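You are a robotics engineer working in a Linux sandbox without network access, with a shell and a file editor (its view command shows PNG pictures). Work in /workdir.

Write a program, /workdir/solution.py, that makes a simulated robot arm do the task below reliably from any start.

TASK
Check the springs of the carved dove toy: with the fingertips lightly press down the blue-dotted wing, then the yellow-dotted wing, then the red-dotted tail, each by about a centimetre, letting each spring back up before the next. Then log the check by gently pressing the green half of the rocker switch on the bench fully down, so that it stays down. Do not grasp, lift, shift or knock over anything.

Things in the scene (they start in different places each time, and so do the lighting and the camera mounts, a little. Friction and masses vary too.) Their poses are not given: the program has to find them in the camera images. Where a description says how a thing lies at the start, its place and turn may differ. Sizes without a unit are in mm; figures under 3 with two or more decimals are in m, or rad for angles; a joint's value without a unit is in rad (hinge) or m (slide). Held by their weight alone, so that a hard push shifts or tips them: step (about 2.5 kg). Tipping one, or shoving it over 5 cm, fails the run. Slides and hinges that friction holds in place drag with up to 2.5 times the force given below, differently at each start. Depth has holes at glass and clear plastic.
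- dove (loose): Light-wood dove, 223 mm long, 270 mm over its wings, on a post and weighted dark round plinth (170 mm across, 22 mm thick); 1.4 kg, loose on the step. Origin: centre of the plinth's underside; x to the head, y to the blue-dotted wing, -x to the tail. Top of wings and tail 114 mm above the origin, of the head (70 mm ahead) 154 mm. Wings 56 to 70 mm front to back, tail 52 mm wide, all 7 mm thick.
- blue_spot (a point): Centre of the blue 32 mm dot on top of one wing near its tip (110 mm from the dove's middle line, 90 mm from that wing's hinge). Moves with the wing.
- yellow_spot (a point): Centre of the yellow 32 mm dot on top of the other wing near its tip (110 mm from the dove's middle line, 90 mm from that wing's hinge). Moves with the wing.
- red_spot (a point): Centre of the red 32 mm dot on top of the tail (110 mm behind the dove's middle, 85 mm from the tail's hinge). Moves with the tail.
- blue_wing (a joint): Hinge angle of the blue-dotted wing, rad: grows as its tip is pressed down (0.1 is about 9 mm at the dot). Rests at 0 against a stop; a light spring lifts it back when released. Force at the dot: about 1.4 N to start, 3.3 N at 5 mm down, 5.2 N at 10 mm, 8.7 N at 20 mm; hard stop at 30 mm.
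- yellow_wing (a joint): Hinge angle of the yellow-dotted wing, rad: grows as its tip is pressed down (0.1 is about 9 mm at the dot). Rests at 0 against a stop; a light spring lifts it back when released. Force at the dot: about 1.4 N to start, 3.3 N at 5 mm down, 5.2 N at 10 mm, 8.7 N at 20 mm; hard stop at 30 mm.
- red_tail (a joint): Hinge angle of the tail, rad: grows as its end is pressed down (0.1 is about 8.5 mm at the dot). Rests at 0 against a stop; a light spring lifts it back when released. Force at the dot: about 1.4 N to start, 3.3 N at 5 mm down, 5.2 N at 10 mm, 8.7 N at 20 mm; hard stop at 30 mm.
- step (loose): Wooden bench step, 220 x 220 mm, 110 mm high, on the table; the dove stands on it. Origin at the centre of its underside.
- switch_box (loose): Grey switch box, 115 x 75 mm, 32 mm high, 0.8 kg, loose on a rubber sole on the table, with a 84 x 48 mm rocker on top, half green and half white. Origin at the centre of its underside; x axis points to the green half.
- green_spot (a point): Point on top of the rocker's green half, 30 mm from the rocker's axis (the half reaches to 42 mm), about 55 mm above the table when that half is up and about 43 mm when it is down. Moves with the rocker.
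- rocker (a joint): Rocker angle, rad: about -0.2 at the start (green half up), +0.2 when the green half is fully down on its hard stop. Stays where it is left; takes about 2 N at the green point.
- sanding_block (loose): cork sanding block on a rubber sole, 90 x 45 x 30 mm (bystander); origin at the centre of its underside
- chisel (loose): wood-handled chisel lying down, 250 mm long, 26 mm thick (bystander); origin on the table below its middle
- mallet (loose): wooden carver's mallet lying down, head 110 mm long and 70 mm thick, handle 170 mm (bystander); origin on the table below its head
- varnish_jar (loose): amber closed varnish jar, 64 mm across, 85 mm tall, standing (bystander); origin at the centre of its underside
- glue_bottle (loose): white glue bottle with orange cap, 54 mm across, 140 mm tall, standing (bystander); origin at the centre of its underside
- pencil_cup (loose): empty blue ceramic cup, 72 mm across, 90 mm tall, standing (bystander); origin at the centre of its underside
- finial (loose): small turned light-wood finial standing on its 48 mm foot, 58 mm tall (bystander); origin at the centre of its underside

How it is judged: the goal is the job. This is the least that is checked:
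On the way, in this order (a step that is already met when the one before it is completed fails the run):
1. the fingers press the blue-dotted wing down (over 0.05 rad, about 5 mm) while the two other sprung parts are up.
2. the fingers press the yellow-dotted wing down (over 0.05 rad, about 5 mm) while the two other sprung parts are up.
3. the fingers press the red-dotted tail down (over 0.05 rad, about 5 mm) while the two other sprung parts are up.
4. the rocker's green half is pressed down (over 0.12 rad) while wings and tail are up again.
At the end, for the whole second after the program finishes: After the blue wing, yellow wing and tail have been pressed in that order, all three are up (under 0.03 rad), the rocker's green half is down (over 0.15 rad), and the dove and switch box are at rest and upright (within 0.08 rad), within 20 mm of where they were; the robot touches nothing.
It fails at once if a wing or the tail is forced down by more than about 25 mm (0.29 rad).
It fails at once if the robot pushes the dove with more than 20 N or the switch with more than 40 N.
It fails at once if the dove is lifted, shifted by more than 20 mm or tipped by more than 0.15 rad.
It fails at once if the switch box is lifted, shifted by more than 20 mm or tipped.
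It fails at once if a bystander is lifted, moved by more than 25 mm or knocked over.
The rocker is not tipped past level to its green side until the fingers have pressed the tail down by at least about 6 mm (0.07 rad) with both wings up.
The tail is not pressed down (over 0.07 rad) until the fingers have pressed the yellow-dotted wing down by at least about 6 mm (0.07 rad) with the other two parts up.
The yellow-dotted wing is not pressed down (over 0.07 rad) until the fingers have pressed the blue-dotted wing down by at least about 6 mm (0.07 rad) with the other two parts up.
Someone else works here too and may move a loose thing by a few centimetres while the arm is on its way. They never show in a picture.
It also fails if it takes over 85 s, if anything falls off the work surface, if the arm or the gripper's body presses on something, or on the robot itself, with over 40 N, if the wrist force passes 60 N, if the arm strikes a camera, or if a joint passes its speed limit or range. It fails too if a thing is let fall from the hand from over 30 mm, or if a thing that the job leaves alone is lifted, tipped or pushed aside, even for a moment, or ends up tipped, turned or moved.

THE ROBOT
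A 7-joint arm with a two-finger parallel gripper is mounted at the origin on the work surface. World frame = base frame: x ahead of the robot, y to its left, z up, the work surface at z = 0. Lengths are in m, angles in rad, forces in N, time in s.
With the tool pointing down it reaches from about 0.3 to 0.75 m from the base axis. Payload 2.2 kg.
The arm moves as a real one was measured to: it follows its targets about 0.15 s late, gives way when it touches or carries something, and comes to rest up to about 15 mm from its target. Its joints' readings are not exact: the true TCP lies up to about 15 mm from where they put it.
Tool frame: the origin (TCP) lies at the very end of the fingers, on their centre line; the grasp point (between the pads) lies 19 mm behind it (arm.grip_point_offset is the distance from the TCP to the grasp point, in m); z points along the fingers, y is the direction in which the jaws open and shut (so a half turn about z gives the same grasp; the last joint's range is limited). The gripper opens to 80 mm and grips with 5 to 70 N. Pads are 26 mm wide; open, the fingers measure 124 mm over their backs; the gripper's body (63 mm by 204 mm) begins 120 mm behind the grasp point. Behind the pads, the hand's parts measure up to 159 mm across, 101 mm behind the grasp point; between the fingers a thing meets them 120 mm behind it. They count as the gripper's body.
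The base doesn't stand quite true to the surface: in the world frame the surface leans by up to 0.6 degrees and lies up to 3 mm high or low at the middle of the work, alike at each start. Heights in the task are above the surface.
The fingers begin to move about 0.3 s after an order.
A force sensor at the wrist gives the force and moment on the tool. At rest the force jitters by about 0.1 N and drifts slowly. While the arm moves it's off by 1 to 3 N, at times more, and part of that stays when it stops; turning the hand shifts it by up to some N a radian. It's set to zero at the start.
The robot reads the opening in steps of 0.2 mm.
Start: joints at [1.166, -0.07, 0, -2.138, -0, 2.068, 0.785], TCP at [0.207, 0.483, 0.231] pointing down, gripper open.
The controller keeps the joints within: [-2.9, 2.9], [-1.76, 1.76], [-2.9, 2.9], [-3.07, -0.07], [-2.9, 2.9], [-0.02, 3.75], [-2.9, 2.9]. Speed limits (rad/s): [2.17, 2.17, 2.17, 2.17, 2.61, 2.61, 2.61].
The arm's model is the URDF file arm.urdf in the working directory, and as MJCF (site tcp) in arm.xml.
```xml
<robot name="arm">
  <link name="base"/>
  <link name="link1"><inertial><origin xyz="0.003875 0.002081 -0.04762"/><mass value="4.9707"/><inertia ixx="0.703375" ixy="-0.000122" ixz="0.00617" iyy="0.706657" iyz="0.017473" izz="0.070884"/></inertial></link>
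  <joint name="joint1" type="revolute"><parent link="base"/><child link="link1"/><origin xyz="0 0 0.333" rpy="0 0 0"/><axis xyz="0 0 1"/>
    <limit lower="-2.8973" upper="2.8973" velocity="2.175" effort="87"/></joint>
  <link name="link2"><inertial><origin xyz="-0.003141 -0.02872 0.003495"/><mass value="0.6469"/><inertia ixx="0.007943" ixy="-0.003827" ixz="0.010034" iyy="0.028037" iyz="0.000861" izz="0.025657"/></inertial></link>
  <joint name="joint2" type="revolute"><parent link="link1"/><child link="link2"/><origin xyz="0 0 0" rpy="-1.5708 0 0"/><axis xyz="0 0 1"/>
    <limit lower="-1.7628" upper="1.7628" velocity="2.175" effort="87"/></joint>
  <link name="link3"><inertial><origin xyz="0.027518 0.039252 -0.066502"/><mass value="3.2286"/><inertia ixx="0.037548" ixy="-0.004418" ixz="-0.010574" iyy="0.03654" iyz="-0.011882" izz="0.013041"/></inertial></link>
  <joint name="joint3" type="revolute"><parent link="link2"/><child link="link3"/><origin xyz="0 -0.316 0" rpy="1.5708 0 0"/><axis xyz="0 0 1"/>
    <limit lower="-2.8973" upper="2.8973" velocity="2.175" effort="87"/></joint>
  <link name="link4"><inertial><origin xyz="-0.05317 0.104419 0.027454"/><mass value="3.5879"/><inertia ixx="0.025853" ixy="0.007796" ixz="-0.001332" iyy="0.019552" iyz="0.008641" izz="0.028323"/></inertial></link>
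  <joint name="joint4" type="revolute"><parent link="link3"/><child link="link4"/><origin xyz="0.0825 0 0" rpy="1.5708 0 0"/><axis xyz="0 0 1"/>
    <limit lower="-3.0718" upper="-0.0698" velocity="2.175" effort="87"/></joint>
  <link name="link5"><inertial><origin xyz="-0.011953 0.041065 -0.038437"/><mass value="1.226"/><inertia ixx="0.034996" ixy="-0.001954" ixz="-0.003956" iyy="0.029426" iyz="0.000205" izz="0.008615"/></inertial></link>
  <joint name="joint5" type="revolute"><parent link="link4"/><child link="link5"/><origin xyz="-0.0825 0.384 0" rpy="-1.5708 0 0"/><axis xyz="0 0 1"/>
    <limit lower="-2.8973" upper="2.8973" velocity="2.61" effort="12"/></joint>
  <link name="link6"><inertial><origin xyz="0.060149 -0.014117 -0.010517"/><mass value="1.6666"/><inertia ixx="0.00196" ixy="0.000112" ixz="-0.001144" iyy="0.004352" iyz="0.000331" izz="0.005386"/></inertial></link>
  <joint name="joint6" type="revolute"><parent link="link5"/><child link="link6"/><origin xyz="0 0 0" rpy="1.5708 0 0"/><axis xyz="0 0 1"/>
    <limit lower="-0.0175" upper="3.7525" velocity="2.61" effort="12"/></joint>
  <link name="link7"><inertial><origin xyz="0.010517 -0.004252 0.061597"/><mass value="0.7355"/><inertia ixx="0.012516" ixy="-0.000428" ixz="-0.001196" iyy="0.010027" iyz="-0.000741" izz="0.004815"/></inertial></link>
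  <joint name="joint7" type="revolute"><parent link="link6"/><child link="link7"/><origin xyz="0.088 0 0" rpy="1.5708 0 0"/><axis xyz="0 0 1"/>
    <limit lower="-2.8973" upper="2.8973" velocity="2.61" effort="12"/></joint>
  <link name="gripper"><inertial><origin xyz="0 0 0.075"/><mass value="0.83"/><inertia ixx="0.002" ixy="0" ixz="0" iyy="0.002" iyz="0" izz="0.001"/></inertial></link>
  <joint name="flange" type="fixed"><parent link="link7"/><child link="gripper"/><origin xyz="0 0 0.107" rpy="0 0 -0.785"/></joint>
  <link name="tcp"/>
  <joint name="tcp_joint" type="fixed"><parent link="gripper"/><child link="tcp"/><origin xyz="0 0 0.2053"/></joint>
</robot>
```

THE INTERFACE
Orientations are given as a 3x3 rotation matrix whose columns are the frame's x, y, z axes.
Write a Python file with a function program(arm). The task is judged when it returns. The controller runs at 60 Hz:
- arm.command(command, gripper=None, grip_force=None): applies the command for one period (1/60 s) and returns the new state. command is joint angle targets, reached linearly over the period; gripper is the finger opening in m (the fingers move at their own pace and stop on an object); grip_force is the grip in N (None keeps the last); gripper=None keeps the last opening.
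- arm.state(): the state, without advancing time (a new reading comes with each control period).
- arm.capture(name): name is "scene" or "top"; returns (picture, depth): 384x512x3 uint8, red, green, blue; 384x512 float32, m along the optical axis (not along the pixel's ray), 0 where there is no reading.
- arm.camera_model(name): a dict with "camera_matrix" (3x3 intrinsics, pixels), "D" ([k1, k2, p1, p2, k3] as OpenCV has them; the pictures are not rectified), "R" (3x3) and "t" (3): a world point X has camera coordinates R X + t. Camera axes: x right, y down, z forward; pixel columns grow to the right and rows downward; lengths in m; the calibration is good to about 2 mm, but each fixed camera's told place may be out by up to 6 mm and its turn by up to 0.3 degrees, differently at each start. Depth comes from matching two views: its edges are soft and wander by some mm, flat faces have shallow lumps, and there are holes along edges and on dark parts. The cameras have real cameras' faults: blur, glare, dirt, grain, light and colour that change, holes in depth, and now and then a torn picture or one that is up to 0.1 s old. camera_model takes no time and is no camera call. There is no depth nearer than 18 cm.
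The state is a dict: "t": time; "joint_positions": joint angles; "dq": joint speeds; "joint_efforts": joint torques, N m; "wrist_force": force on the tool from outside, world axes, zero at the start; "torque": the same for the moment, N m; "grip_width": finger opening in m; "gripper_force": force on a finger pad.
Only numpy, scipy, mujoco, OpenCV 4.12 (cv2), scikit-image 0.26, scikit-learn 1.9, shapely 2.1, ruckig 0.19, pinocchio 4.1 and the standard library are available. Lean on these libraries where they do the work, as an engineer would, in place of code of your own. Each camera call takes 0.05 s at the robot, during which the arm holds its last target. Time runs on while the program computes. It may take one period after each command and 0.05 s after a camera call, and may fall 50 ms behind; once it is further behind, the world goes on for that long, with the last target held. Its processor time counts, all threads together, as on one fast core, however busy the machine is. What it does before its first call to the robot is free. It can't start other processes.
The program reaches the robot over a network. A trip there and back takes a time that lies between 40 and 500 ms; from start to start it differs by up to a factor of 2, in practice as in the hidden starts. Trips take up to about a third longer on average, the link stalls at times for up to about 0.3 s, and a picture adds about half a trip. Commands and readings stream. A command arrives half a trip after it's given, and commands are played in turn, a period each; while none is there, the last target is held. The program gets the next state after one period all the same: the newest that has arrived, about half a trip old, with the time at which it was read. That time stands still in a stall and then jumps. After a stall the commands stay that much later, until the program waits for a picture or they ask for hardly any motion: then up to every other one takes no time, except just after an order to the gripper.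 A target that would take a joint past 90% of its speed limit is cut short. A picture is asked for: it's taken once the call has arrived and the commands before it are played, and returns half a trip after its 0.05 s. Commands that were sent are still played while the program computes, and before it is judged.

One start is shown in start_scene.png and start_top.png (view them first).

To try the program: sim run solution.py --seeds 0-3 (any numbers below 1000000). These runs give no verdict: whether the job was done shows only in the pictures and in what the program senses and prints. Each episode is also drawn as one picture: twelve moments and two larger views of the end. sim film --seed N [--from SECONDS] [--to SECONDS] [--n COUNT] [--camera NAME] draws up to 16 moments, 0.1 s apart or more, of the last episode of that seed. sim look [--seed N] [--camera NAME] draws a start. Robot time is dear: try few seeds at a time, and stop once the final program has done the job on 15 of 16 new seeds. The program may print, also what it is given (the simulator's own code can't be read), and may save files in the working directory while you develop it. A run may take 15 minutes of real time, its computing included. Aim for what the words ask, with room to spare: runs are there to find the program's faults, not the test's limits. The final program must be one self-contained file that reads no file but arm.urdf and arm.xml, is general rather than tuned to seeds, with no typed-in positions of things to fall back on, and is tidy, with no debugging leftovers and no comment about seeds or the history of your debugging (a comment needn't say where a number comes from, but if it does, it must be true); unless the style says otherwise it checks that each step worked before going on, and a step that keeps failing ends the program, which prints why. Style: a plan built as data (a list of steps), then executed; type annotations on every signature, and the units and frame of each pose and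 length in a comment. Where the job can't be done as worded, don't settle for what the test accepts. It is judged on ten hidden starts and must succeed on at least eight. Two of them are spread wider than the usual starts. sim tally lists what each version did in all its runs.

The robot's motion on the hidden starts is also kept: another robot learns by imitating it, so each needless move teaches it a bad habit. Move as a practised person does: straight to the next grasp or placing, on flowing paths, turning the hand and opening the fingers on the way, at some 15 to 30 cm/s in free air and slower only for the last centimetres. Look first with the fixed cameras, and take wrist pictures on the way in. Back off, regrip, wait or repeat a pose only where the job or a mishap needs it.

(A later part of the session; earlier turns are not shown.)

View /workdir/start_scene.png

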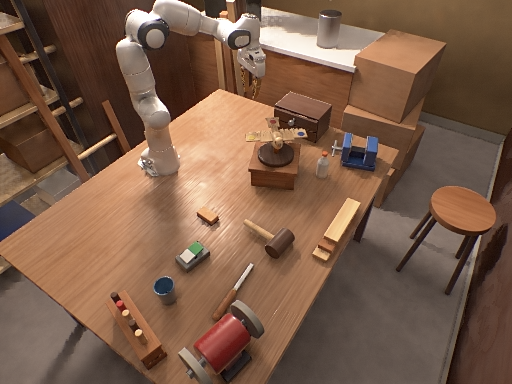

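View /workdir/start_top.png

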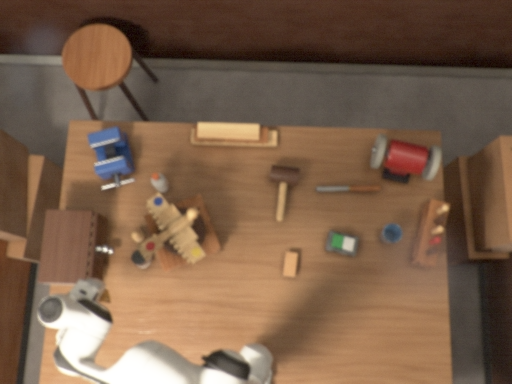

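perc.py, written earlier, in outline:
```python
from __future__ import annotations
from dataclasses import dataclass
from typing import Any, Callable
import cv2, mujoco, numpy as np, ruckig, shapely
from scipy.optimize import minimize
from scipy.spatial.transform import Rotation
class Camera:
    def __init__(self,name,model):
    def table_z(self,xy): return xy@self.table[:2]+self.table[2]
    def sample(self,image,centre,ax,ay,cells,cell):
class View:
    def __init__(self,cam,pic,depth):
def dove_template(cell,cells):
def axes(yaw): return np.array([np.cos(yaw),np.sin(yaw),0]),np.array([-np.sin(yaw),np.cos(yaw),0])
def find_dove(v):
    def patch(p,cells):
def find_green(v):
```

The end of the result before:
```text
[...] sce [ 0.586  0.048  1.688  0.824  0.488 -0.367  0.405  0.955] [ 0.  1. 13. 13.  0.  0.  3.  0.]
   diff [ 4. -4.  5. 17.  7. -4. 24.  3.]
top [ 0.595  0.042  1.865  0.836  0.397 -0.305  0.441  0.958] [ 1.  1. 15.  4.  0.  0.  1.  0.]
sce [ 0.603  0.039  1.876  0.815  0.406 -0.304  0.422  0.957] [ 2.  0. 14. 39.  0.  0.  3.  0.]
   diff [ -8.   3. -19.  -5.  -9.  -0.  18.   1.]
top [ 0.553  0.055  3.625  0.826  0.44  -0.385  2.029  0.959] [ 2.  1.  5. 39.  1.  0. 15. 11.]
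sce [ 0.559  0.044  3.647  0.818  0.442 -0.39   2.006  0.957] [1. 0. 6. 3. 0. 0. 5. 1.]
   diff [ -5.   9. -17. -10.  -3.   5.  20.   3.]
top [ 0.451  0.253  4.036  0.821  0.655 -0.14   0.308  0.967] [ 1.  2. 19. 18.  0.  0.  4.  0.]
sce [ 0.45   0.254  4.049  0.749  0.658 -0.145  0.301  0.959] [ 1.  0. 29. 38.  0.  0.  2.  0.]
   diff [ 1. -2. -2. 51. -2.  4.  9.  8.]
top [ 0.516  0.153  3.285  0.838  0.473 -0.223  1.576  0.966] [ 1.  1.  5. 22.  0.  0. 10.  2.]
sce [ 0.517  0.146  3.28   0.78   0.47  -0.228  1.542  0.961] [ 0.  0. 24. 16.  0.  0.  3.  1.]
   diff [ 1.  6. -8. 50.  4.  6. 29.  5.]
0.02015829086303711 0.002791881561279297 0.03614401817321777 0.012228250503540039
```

```bash
cd /workdir; cat > rec.py <<'E'

import pickle as _pk, time as _tm
class _Rec:
    def __init__(s,arm): s.a=arm; s.log=[]; s.pics=[]; s.grip_point_offset=arm.grip_point_offset
    def state(s): return s.a.state()
    def camera_model(s,n): return s.a.camera_model(n)
    def command(s,q,gripper=None,grip_force=None):
        st=s.a.command(q,gripper,grip_force); s.log.append((np.array(q),st)); return st
    def capture(s,n):
        b=s.a.state(); r=s.a.capture(n); s.pics.append((n,r,b,s.a.state(),len(s.log))); return r
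_program=program
def program(arm):
    r=_Rec(arm)
    try: _program(r)
    finally:
        name=f'runs/r{_tm.time_ns()}.pkl'; print('LOG',name)
        _pk.dump(dict(log=r.log,pics=r.pics,m={n:arm.camera_model(n) for n in('top','scene')}),open(name,'wb'))
E
mkdir -p runs; cat > kin.py <<'E'
M=mujoco.MjModel.from_xml_path('arm.xml'); Dd=mujoco.MjData(M)
def fk(q):
    Dd.qpos[:]=q; mujoco.mj_kinematics(M,Dd); return Dd.site_xpos[0].copy(),Dd.site_xmat[0].reshape(3,3).copy()
def down(yaw): return Rotation.from_euler('z',yaw).as_matrix()@np.diag([1.,-1,-1])
def ik(p,R,q):
    q=q.copy(); J=np.zeros((6,7)); free=[0,1,3,4,5,6]
    for _ in range(3):
        a,B=fk(q); mujoco.mj_comPos(M,Dd); mujoco.mj_jacSite(M,Dd,J[:3],J[3:],0)
        e=np.r_[p-a,Rotation.from_matrix(R@B.T).as_rotvec()]; q[free]+=np.linalg.solve(J[:,free],e)
    return q
E
cat > e1.py <<'E'
def program(arm):
    cams={n:Camera(n,arm.camera_model(n)) for n in('top','scene')}
    V=[View(c,*arm.capture(n)) for n,c in cams.items()]
    d=np.mean([find_dove(v)[0] for v in V],0); g=np.mean([find_green(v)[0] for v in V],0)
    S={'q':np.array([1.166,-.07,0,-2.138,0,2.068,.785])}; p,R=fk(S['q']); S['x']=np.r_[p,np.arctan2(R[1,0],R[0,0])]
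    def put(x):
        S['x']=x; S['q']=ik(x[:3],down(x[3]),S['q']); return arm.command(S['q'],0.0,20)
    def move(x,v=.2):
        a=S['x']; n=int(60*max(.5,1.6*np.linalg.norm(x[:3]-a[:3])/v,abs(x[3]-a[3])*1.2))
        for s in np.linspace(0,1,n): put(a+(x-a)*(10*s**3-15*s**4+6*s**5))
    def hold(n):
        for _ in range(n): st=put(S['x'])
        return st
    def look():
        hold(25); arm.capture('scene'); arm.capture('top')
    def press(top,F,v,low):
        x=S['x'].copy(); z=x[2]; x[2]=top+.03; move(x); f0=hold(25)['wrist_force'][2]
        while True:
            x=x-[0,0,v/60,0]; st=put(x)
            if st['wrist_force'][2]-f0>F or x[2]<top-low: break
        look(); print(st['t'],st['wrist_force'],f0,x[2]-top,fk(st['joint_positions'])[0]-x[:3])
        x=x.copy(); x[2]=z; move(x)
    yaw=S['x'][3]; move(S['x']+[0,0,.08,0])
    for (a,b),v,dy in zip([(-.005,.11),(-.005,-.11),(-.11,0)],(.015,.03,.02),(0,-.5,-.5)):
        ax,ay=axes(d[2]); yaw+=dy; move(np.r_[d[:2]+(a*ax+b*ay)[:2],.305,yaw]); look(); press(.224,4.5,v,.035)
    xy=g[:2]+.03*axes(g[2])[0][:2]; move(np.r_[xy,.305,0]); move(np.r_[xy,.125,0]); look(); press(.055,10,.02,.045); look()
E
cat perc.py kin.py e1.py rec.py > x.py; sim run x.py --seeds 0-2
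```

```text
seed 0: ran (38.68 s, 0.17 s of it while the program computed)
  peaks (forces smoothed over 0.04 s; joint_speed as a share of its limit): {'wrist_N': 13.4, 'joint_speed': 0.36}
  printed:
    10.0917 [-0.74181164  0.25145491  4.6850805 ] 0.13944738676199403 -0.011499999999999594 [-0.00532707 -0.00084109  0.0099106 ]
    16.8083 [ 0.51748964 -0.47428247  4.84320788] 0.19270197199192618 -0.021500000000000047 [-0.00386891 -0.00414087  0.01472554]
    23.425 [ 1.51961335 -2.09168699  4.74430537] 0.05670311141784193 -0.011999999999999178 [-0.00502612 -0.00379223  0.00995816]
    34.9083 [ 1.59063784 -0.50169102 10.36367712] 0.22809605736798128 -0.028666666666666837 [-0.0044451   0.00250003  0.01648188]
    LOG runs/r1799214255064828835.pkl
seed 1: ran (36.9 s, 0.18 s of it while the program computed)
  peaks (forces smoothed over 0.04 s; joint_speed as a share of its limit): {'wrist_N': 15.24, 'joint_speed': 0.48}
  printed:
    8.275 [-0.96584932  0.05026643  4.79819246] 0.18300396393378604 -0.009249999999999592 [-0.00460638 -0.00333677  0.00929896]
    14.7833 [-1.60986457  0.10738125  4.73340086] 0.19471093523973249 -0.016500000000000042 [-0.00512003 -0.00097166  0.01228288]
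    21.4 [-2.33204882 -1.22752018  5.10092107] 0.37463921907026404 -0.0136666666666658 [-0.00334821 -0.00526382  0.01016366]
    33.1333 [-4.51761947  2.00326643 10.4804425 ] 0.4371004145755796 -0.03033333333333351 [-0.00421721  0.00446601  0.01423602]
    LOG runs/r1799214253706652731.pkl
seed 2: ran (38.8 s, 0.16 s of it while the program computed)
  peaks (forces smoothed over 0.04 s; joint_speed as a share of its limit): {'wrist_N': 15.53, 'joint_speed': 0.37}
  printed:
    10.5 [-0.89099563  0.01441599  4.72054525] 0.16865854541488282 -0.012499999999999595 [-5.17701374e-03 -6.92948862e-05  9.66124273e-03]
    17.1417 [-1.0034994  -0.72773585  4.80323103] 0.29508786366228557 -0.018000000000000044 [-0.00501545 -0.00284524  0.01283205]
    23.5917 [-0.9580603  -0.39300391  5.10310186] 0.4884893127884814 -0.008666666666665934 [-0.00357928 -0.00296188  0.00818734]
    34.975 [-1.39615466  1.04012652 10.45018956] 0.22048231451052686 -0.030666666666666845 [-0.00343127  0.0027242   0.01837677]
    LOG runs/r1799214255021284490.pkl
seed 0 drawn, picture: /workdir/pics/film_17_0.png
seed 1 drawn, picture: /workdir/pics/film_17_1.png
seed 2 drawn, picture: /workdir/pics/film_17_2.png
3 run
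```

```bash
cd /workdir; python -c "import matplotlib; print(matplotlib.__version__)"; cat > pl.py <<'E'
import numpy as np,cv2
def plot(series,w=1600,h=220,xr=None):
    "series: list of panels; panel=(title,[(x,y),...])"
    out=[];cols=[(0,0,220),(0,150,0),(220,0,0),(0,0,0),(200,0,200),(0,160,200),(160,160,0)]
    for title,ls in series:
        im=np.full((h,w,3),255,np.uint8)
        x0,x1=xr or (min(l[0].min() for l in ls),max(l[0].max() for l in ls))
        ys=np.concatenate([l[1][(l[0]>=x0)&(l[0]<=x1)] for l in ls]); y0,y1=ys.min(),ys.max()+1e-9
        def ticks(a,b,n):
            s=10**np.floor(np.log10((b-a)/n)); s*=[k for k in(1,2,5,10) if (b-a)/(s*k)<=n][0]; return np.arange(np.ceil(a/s)*s,b,s)
        X=lambda x:(x-x0)/(x1-x0)*(w-1); Y=lambda y:(y1-y)/(y1-y0)*(h-20)+10
        for t in ticks(x0,x1,20): cv2.line(im,(int(X(t)),0),(int(X(t)),h),(225,)*3); cv2.putText(im,f'{t:.4g}',(int(X(t)),h-2),0,.4,(0,0,0))
        for t in ticks(y0,y1,8): cv2.line(im,(0,int(Y(t))),(w,int(Y(t))),(225,)*3); cv2.putText(im,f'{t:.4g}',(0,int(Y(t))),0,.4,(0,0,0))
        for l,c in zip(ls,cols*9): cv2.polylines(im,[np.c_[X(l[0]),Y(l[1])].astype(np.int32)],False,c,1,cv2.LINE_AA)
        cv2.putText(im,title,(50,14),0,.5,(0,0,0)); im[-1]=0; out.append(im)
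    return np.vstack(out)
E
cat > a1.py <<'E'
from perc import *
exec(open('kin.py').read())
from pl import plot
import pickle,glob,sys
ims=[]
for f in sorted(glob.glob('runs/*.pkl'))[:2]:
    o=pickle.load(open(f,'rb')); L=o['log']; t=np.array([s['t'] for _,s in L]); C=np.array([fk(q)[0] for q,_ in L]); P=np.array([fk(s['joint_positions'])[0] for _,s in L]); F=np.array([s['wrist_force'] for _,s in L])
    Q=np.array([q-s['joint_positions'] for q,s in L])
    ims.append(plot([('z cmd/meas',[(t,C[:,2]),(t,P[:,2])]),('err mm',[(t,np.clip(1e3*(P-C)[:,k],-20,20)) for k in range(3)]),('F',[(t,F[:,k]) for k in range(3)]),('qerr mrad',[(t,np.clip(1e3*Q[:,k],-30,30)) for k in range(7)])]))
cv2.imwrite('d.png',np.vstack(ims))
E
python a1.py
```

View /workdir/d.png

View /workdir/pics/film_17_0.png

```text
Traceback (most recent call last):
  File "<string>", line 1, in <module>
    import matplotlib; print(matplotlib.__version__)
    ^^^^^^^^^^^^^^^^^
ModuleNotFoundError: No module named 'matplotlib'
```

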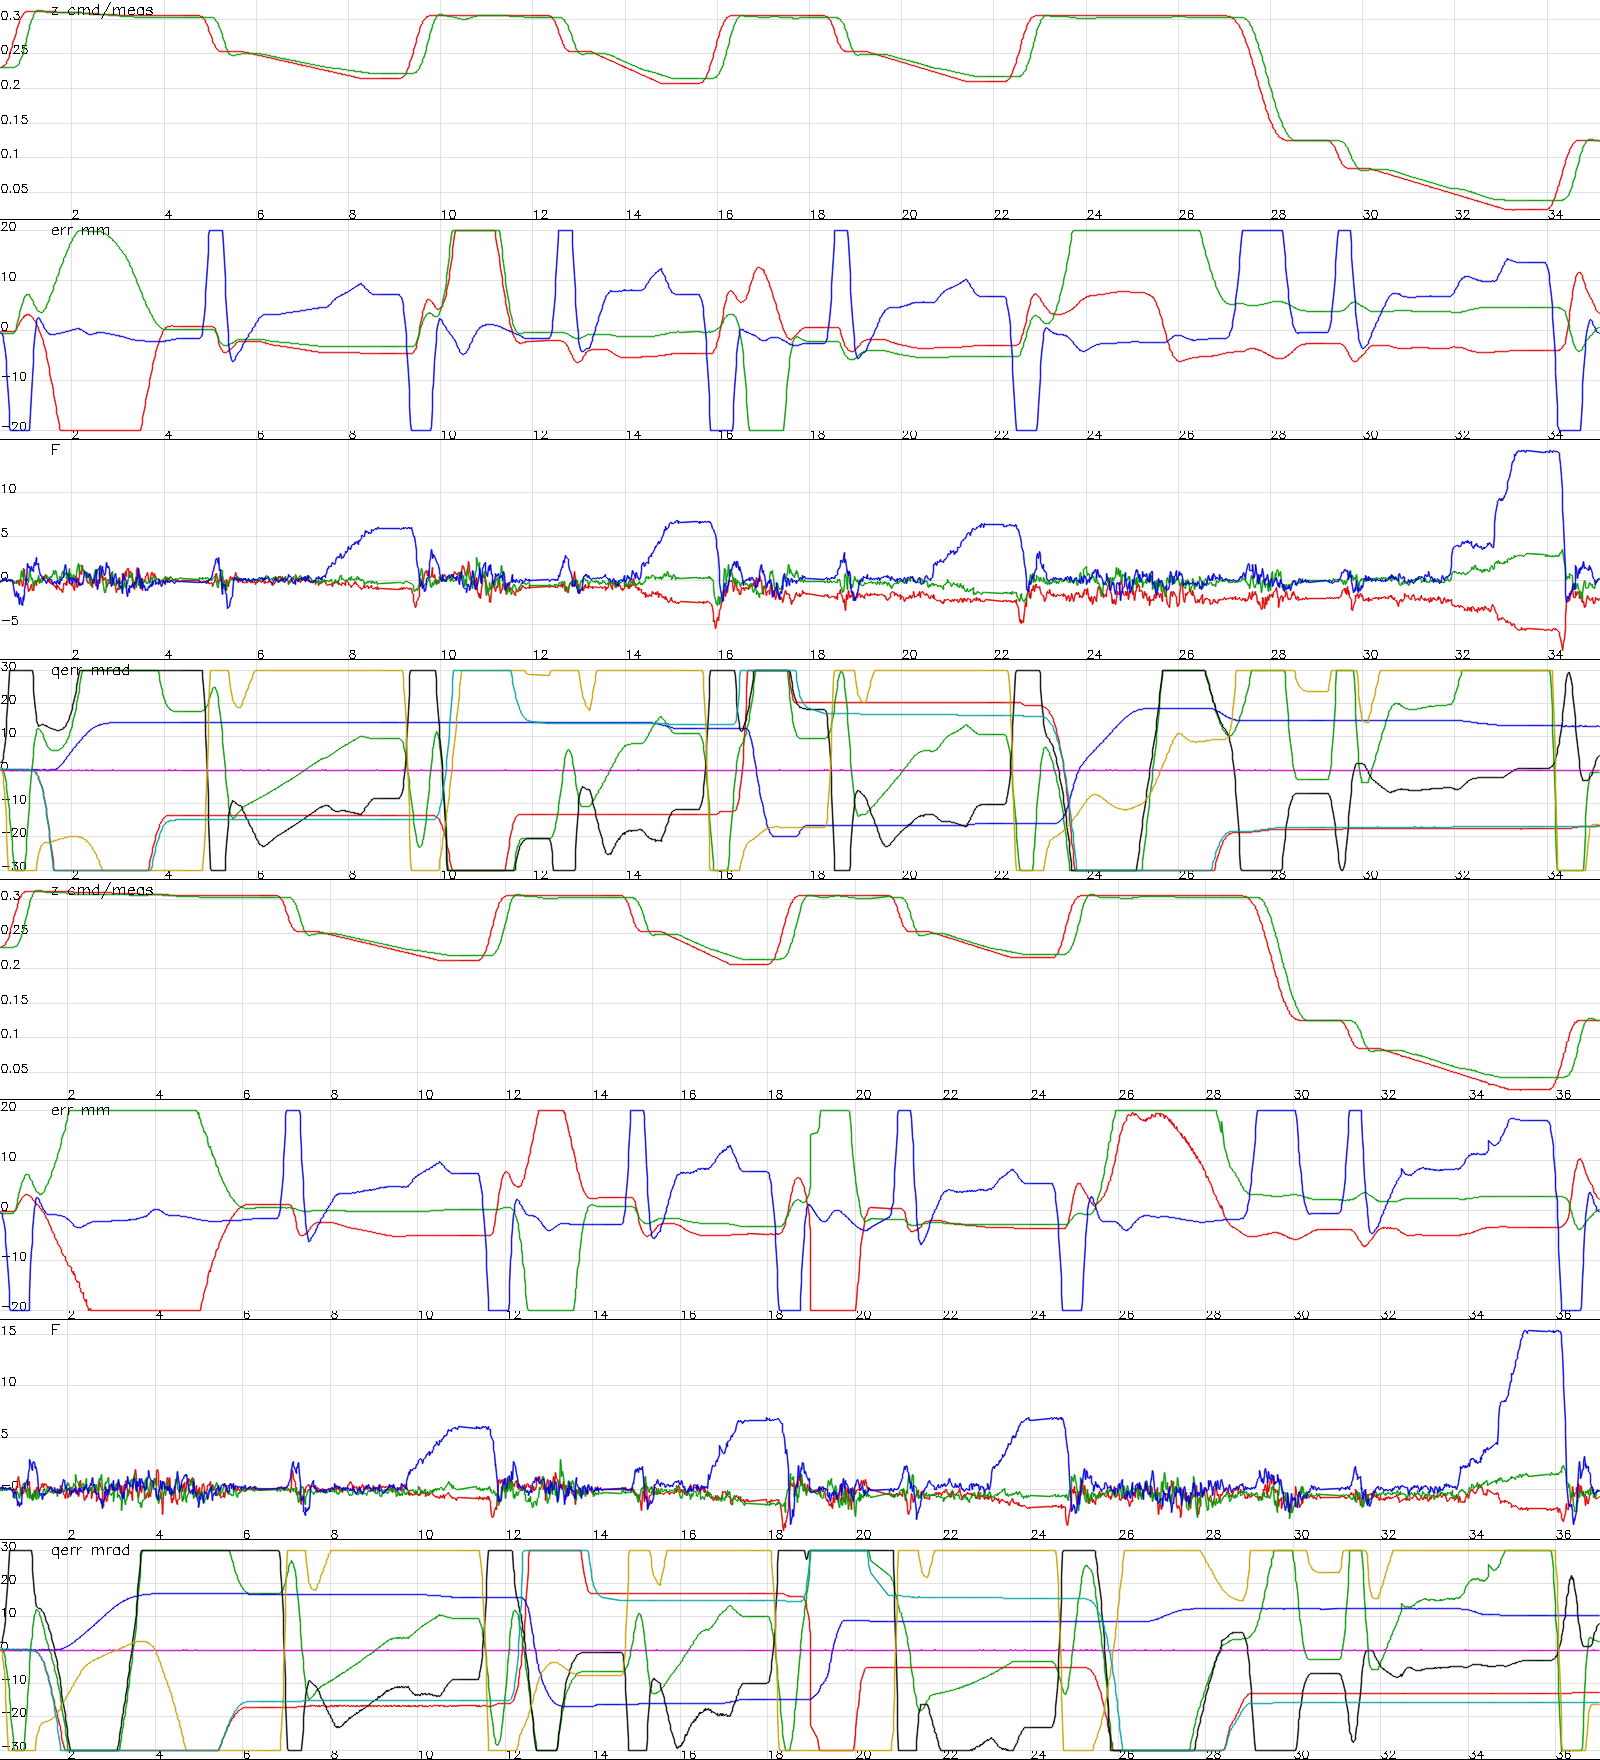

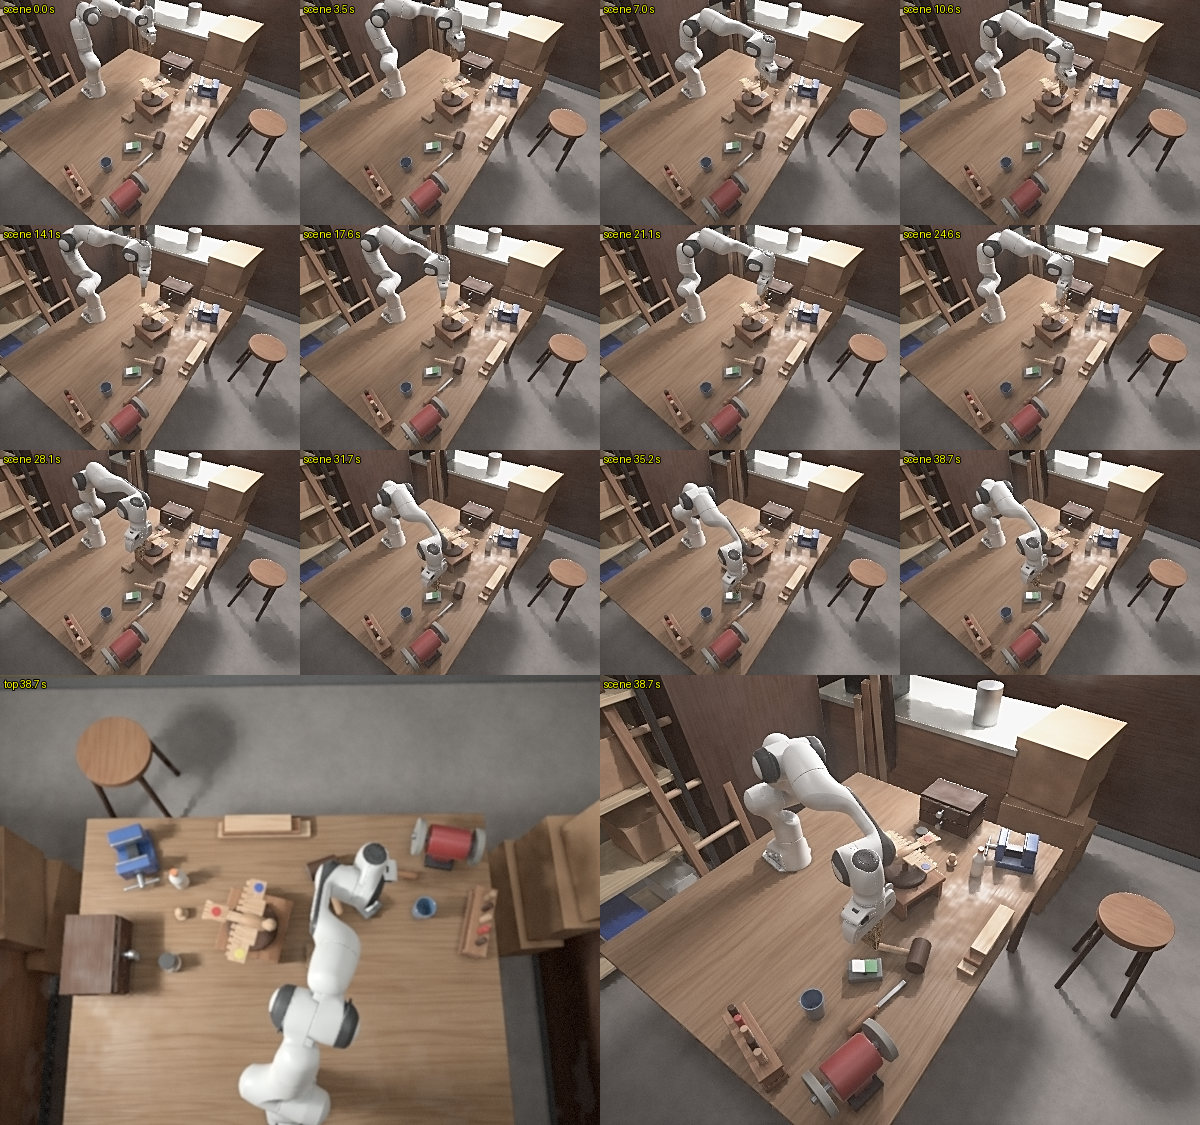

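```bash
cd /workdir; cat > a2.py <<'E'
from perc import *
exec(open('kin.py').read())
from pl import plot
import pickle,glob,sys
rows=[];pan=[]
for f in sorted(glob.glob('runs/*.pkl'))[:3]:
    o=pickle.load(open(f,'rb')); cam=Camera('scene',o['m']['scene']); r1=[];r2=[]
    for n,(im,d),b,a,i in o['pics']:
        if n!='scene': continue
        v=View(cam,im,d)
        if i==0: print(find_dove(v),find_green(v)); continue
        p,R=fk(b['joint_positions']); c=cam.R@(p+[0,0,.07])+cam.t; u=(cam.K@c/c[2]).astype(int)
        uv=cv2.projectPoints(p[None],cv2.Rodrigues(cam.R)[0],cam.t,cam.K,cam.D)[0].ravel()
        sl=np.s_[u[1]-45:u[1]+45,u[0]-30:u[0]+30]
        col=cv2.applyColorMap(np.clip((d-c[2]+.2)/.4*255,0,255).astype(np.uint8),cv2.COLORMAP_TURBO); col[d==0]=0
        for L,I in((r1,im[...,::-1]),(r2,col)):
            J=cv2.resize(I[sl],None,fx=3.3,fy=3.3,interpolation=cv2.INTER_CUBIC if L is r1 else 0); cv2.circle(J,tuple(((uv-u[:2]+[30.5,45.5])*3.3).astype(int)),2,(255,0,255),-1); L.append(J)
        print(round(b['t'],1),find_dove(v)[0].round(3),find_green(v)[0].round(3))
    rows+=[np.hstack(r1),np.hstack(r2)]
    L=o['log']; P=np.array([fk(s['joint_positions'])[0] for _,s in L]); F=np.array([s['wrist_force'] for _,s in L]); I=[i for n,_,_,_,i in o['pics'] if n=='scene']
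    pan.append(('F vs z',[(P[I[k]+40:I[k+1],2]*1e3,F[I[k]+40:I[k+1],2]) for k in(1,3,5)]))
    pan.append(('F vs z',[(P[I[k]+40:I[k+1],2]*1e3,F[I[k]+40:I[k+1],2]) for k in(7,)]))
cv2.imwrite('d.png',np.vstack(rows)); cv2.imwrite('d2.png',plot(pan))
E
python a2.py
```

View /workdir/d.png

View /workdir/d2.png

```text
(array([0.48442091, 0.22123557, 5.7191546 ]), np.float64(0.7344228009630892)) (array([ 0.40963829, -0.2424345 ,  2.56349718]), np.float64(0.9633607128774238))
4.4 [0.483 0.224 5.721] [ 0.41  -0.242  2.563]
8.7 [0.487 0.22  5.696] [ 0.41  -0.242  2.566]
11.9 [0.487 0.224 5.723] [ 0.41  -0.242  2.564]
15.2 [0.492 0.22  5.74 ] [ 0.41  -0.242  2.565]
17.9 [0.483 0.221 5.709] [ 0.41  -0.242  2.565]
21.8 [0.485 0.218 5.723] [ 0.41  -0.243  2.564]
28.8 [0.484 0.221 5.696] [ 0.41  -0.242  2.565]
33.5 [0.484 0.223 5.731] [ 0.41  -0.243  2.61 ]
35.1 [0.486 0.223 5.727] [ 0.41  -0.242  2.616]
(array([0.57402135, 0.13420693, 3.43770827]), np.float64(0.8019411090863396)) (array([ 0.52241878, -0.27668141,  0.29434779]), np.float64(0.9607153580409812))
6.4 [0.577 0.135 3.412] [ 0.522 -0.277  0.296]
10.9 [0.58  0.133 3.42 ] [ 0.522 -0.277  0.29 ]
14.2 [0.574 0.133 3.45 ] [ 0.523 -0.277  0.302]
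17.6 [0.575 0.134 3.446] [ 0.522 -0.277  0.305]
20.3 [0.575 0.132 3.424] [ 0.522 -0.277  0.295]
24.0 [0.576 0.129 3.415] [ 0.522 -0.277  0.297]
30.6 [0.576 0.133 3.41 ] [ 0.522 -0.277  0.293]
35.4 [0.575 0.135 3.409] [ 0.522 -0.28   0.006]
37.0 [0.576 0.136 3.42 ] [ 0.524 -0.276  0.103]
(array([0.503365  , 0.11480199, 4.44472512]), np.float64(0.7462854619928518)) (array([ 0.60558584, -0.27551548,  0.66212123]), np.float64(0.9459606646891564))
6.0 [0.504 0.114 4.444] [ 0.605 -0.275  0.67 ]
10.5 [0.505 0.11  4.422] [ 0.606 -0.276  0.661]
13.8 [0.504 0.115 4.442] [ 0.605 -0.275  0.67 ]
17.2 [0.507 0.111 4.504] [ 0.605 -0.275  0.664]
20.0 [0.504 0.116 4.445] [ 0.605 -0.276  0.669]
23.8 [0.507 0.114 4.429] [ 0.605 -0.275  0.671]
30.7 [0.505 0.118 4.412] [ 0.605 -0.275  0.664]
35.3 [0.505 0.115 4.427] [ 0.606 -0.276  0.444]
36.9 [0.506 0.12  4.399] [ 0.606 -0.275  0.485]
```

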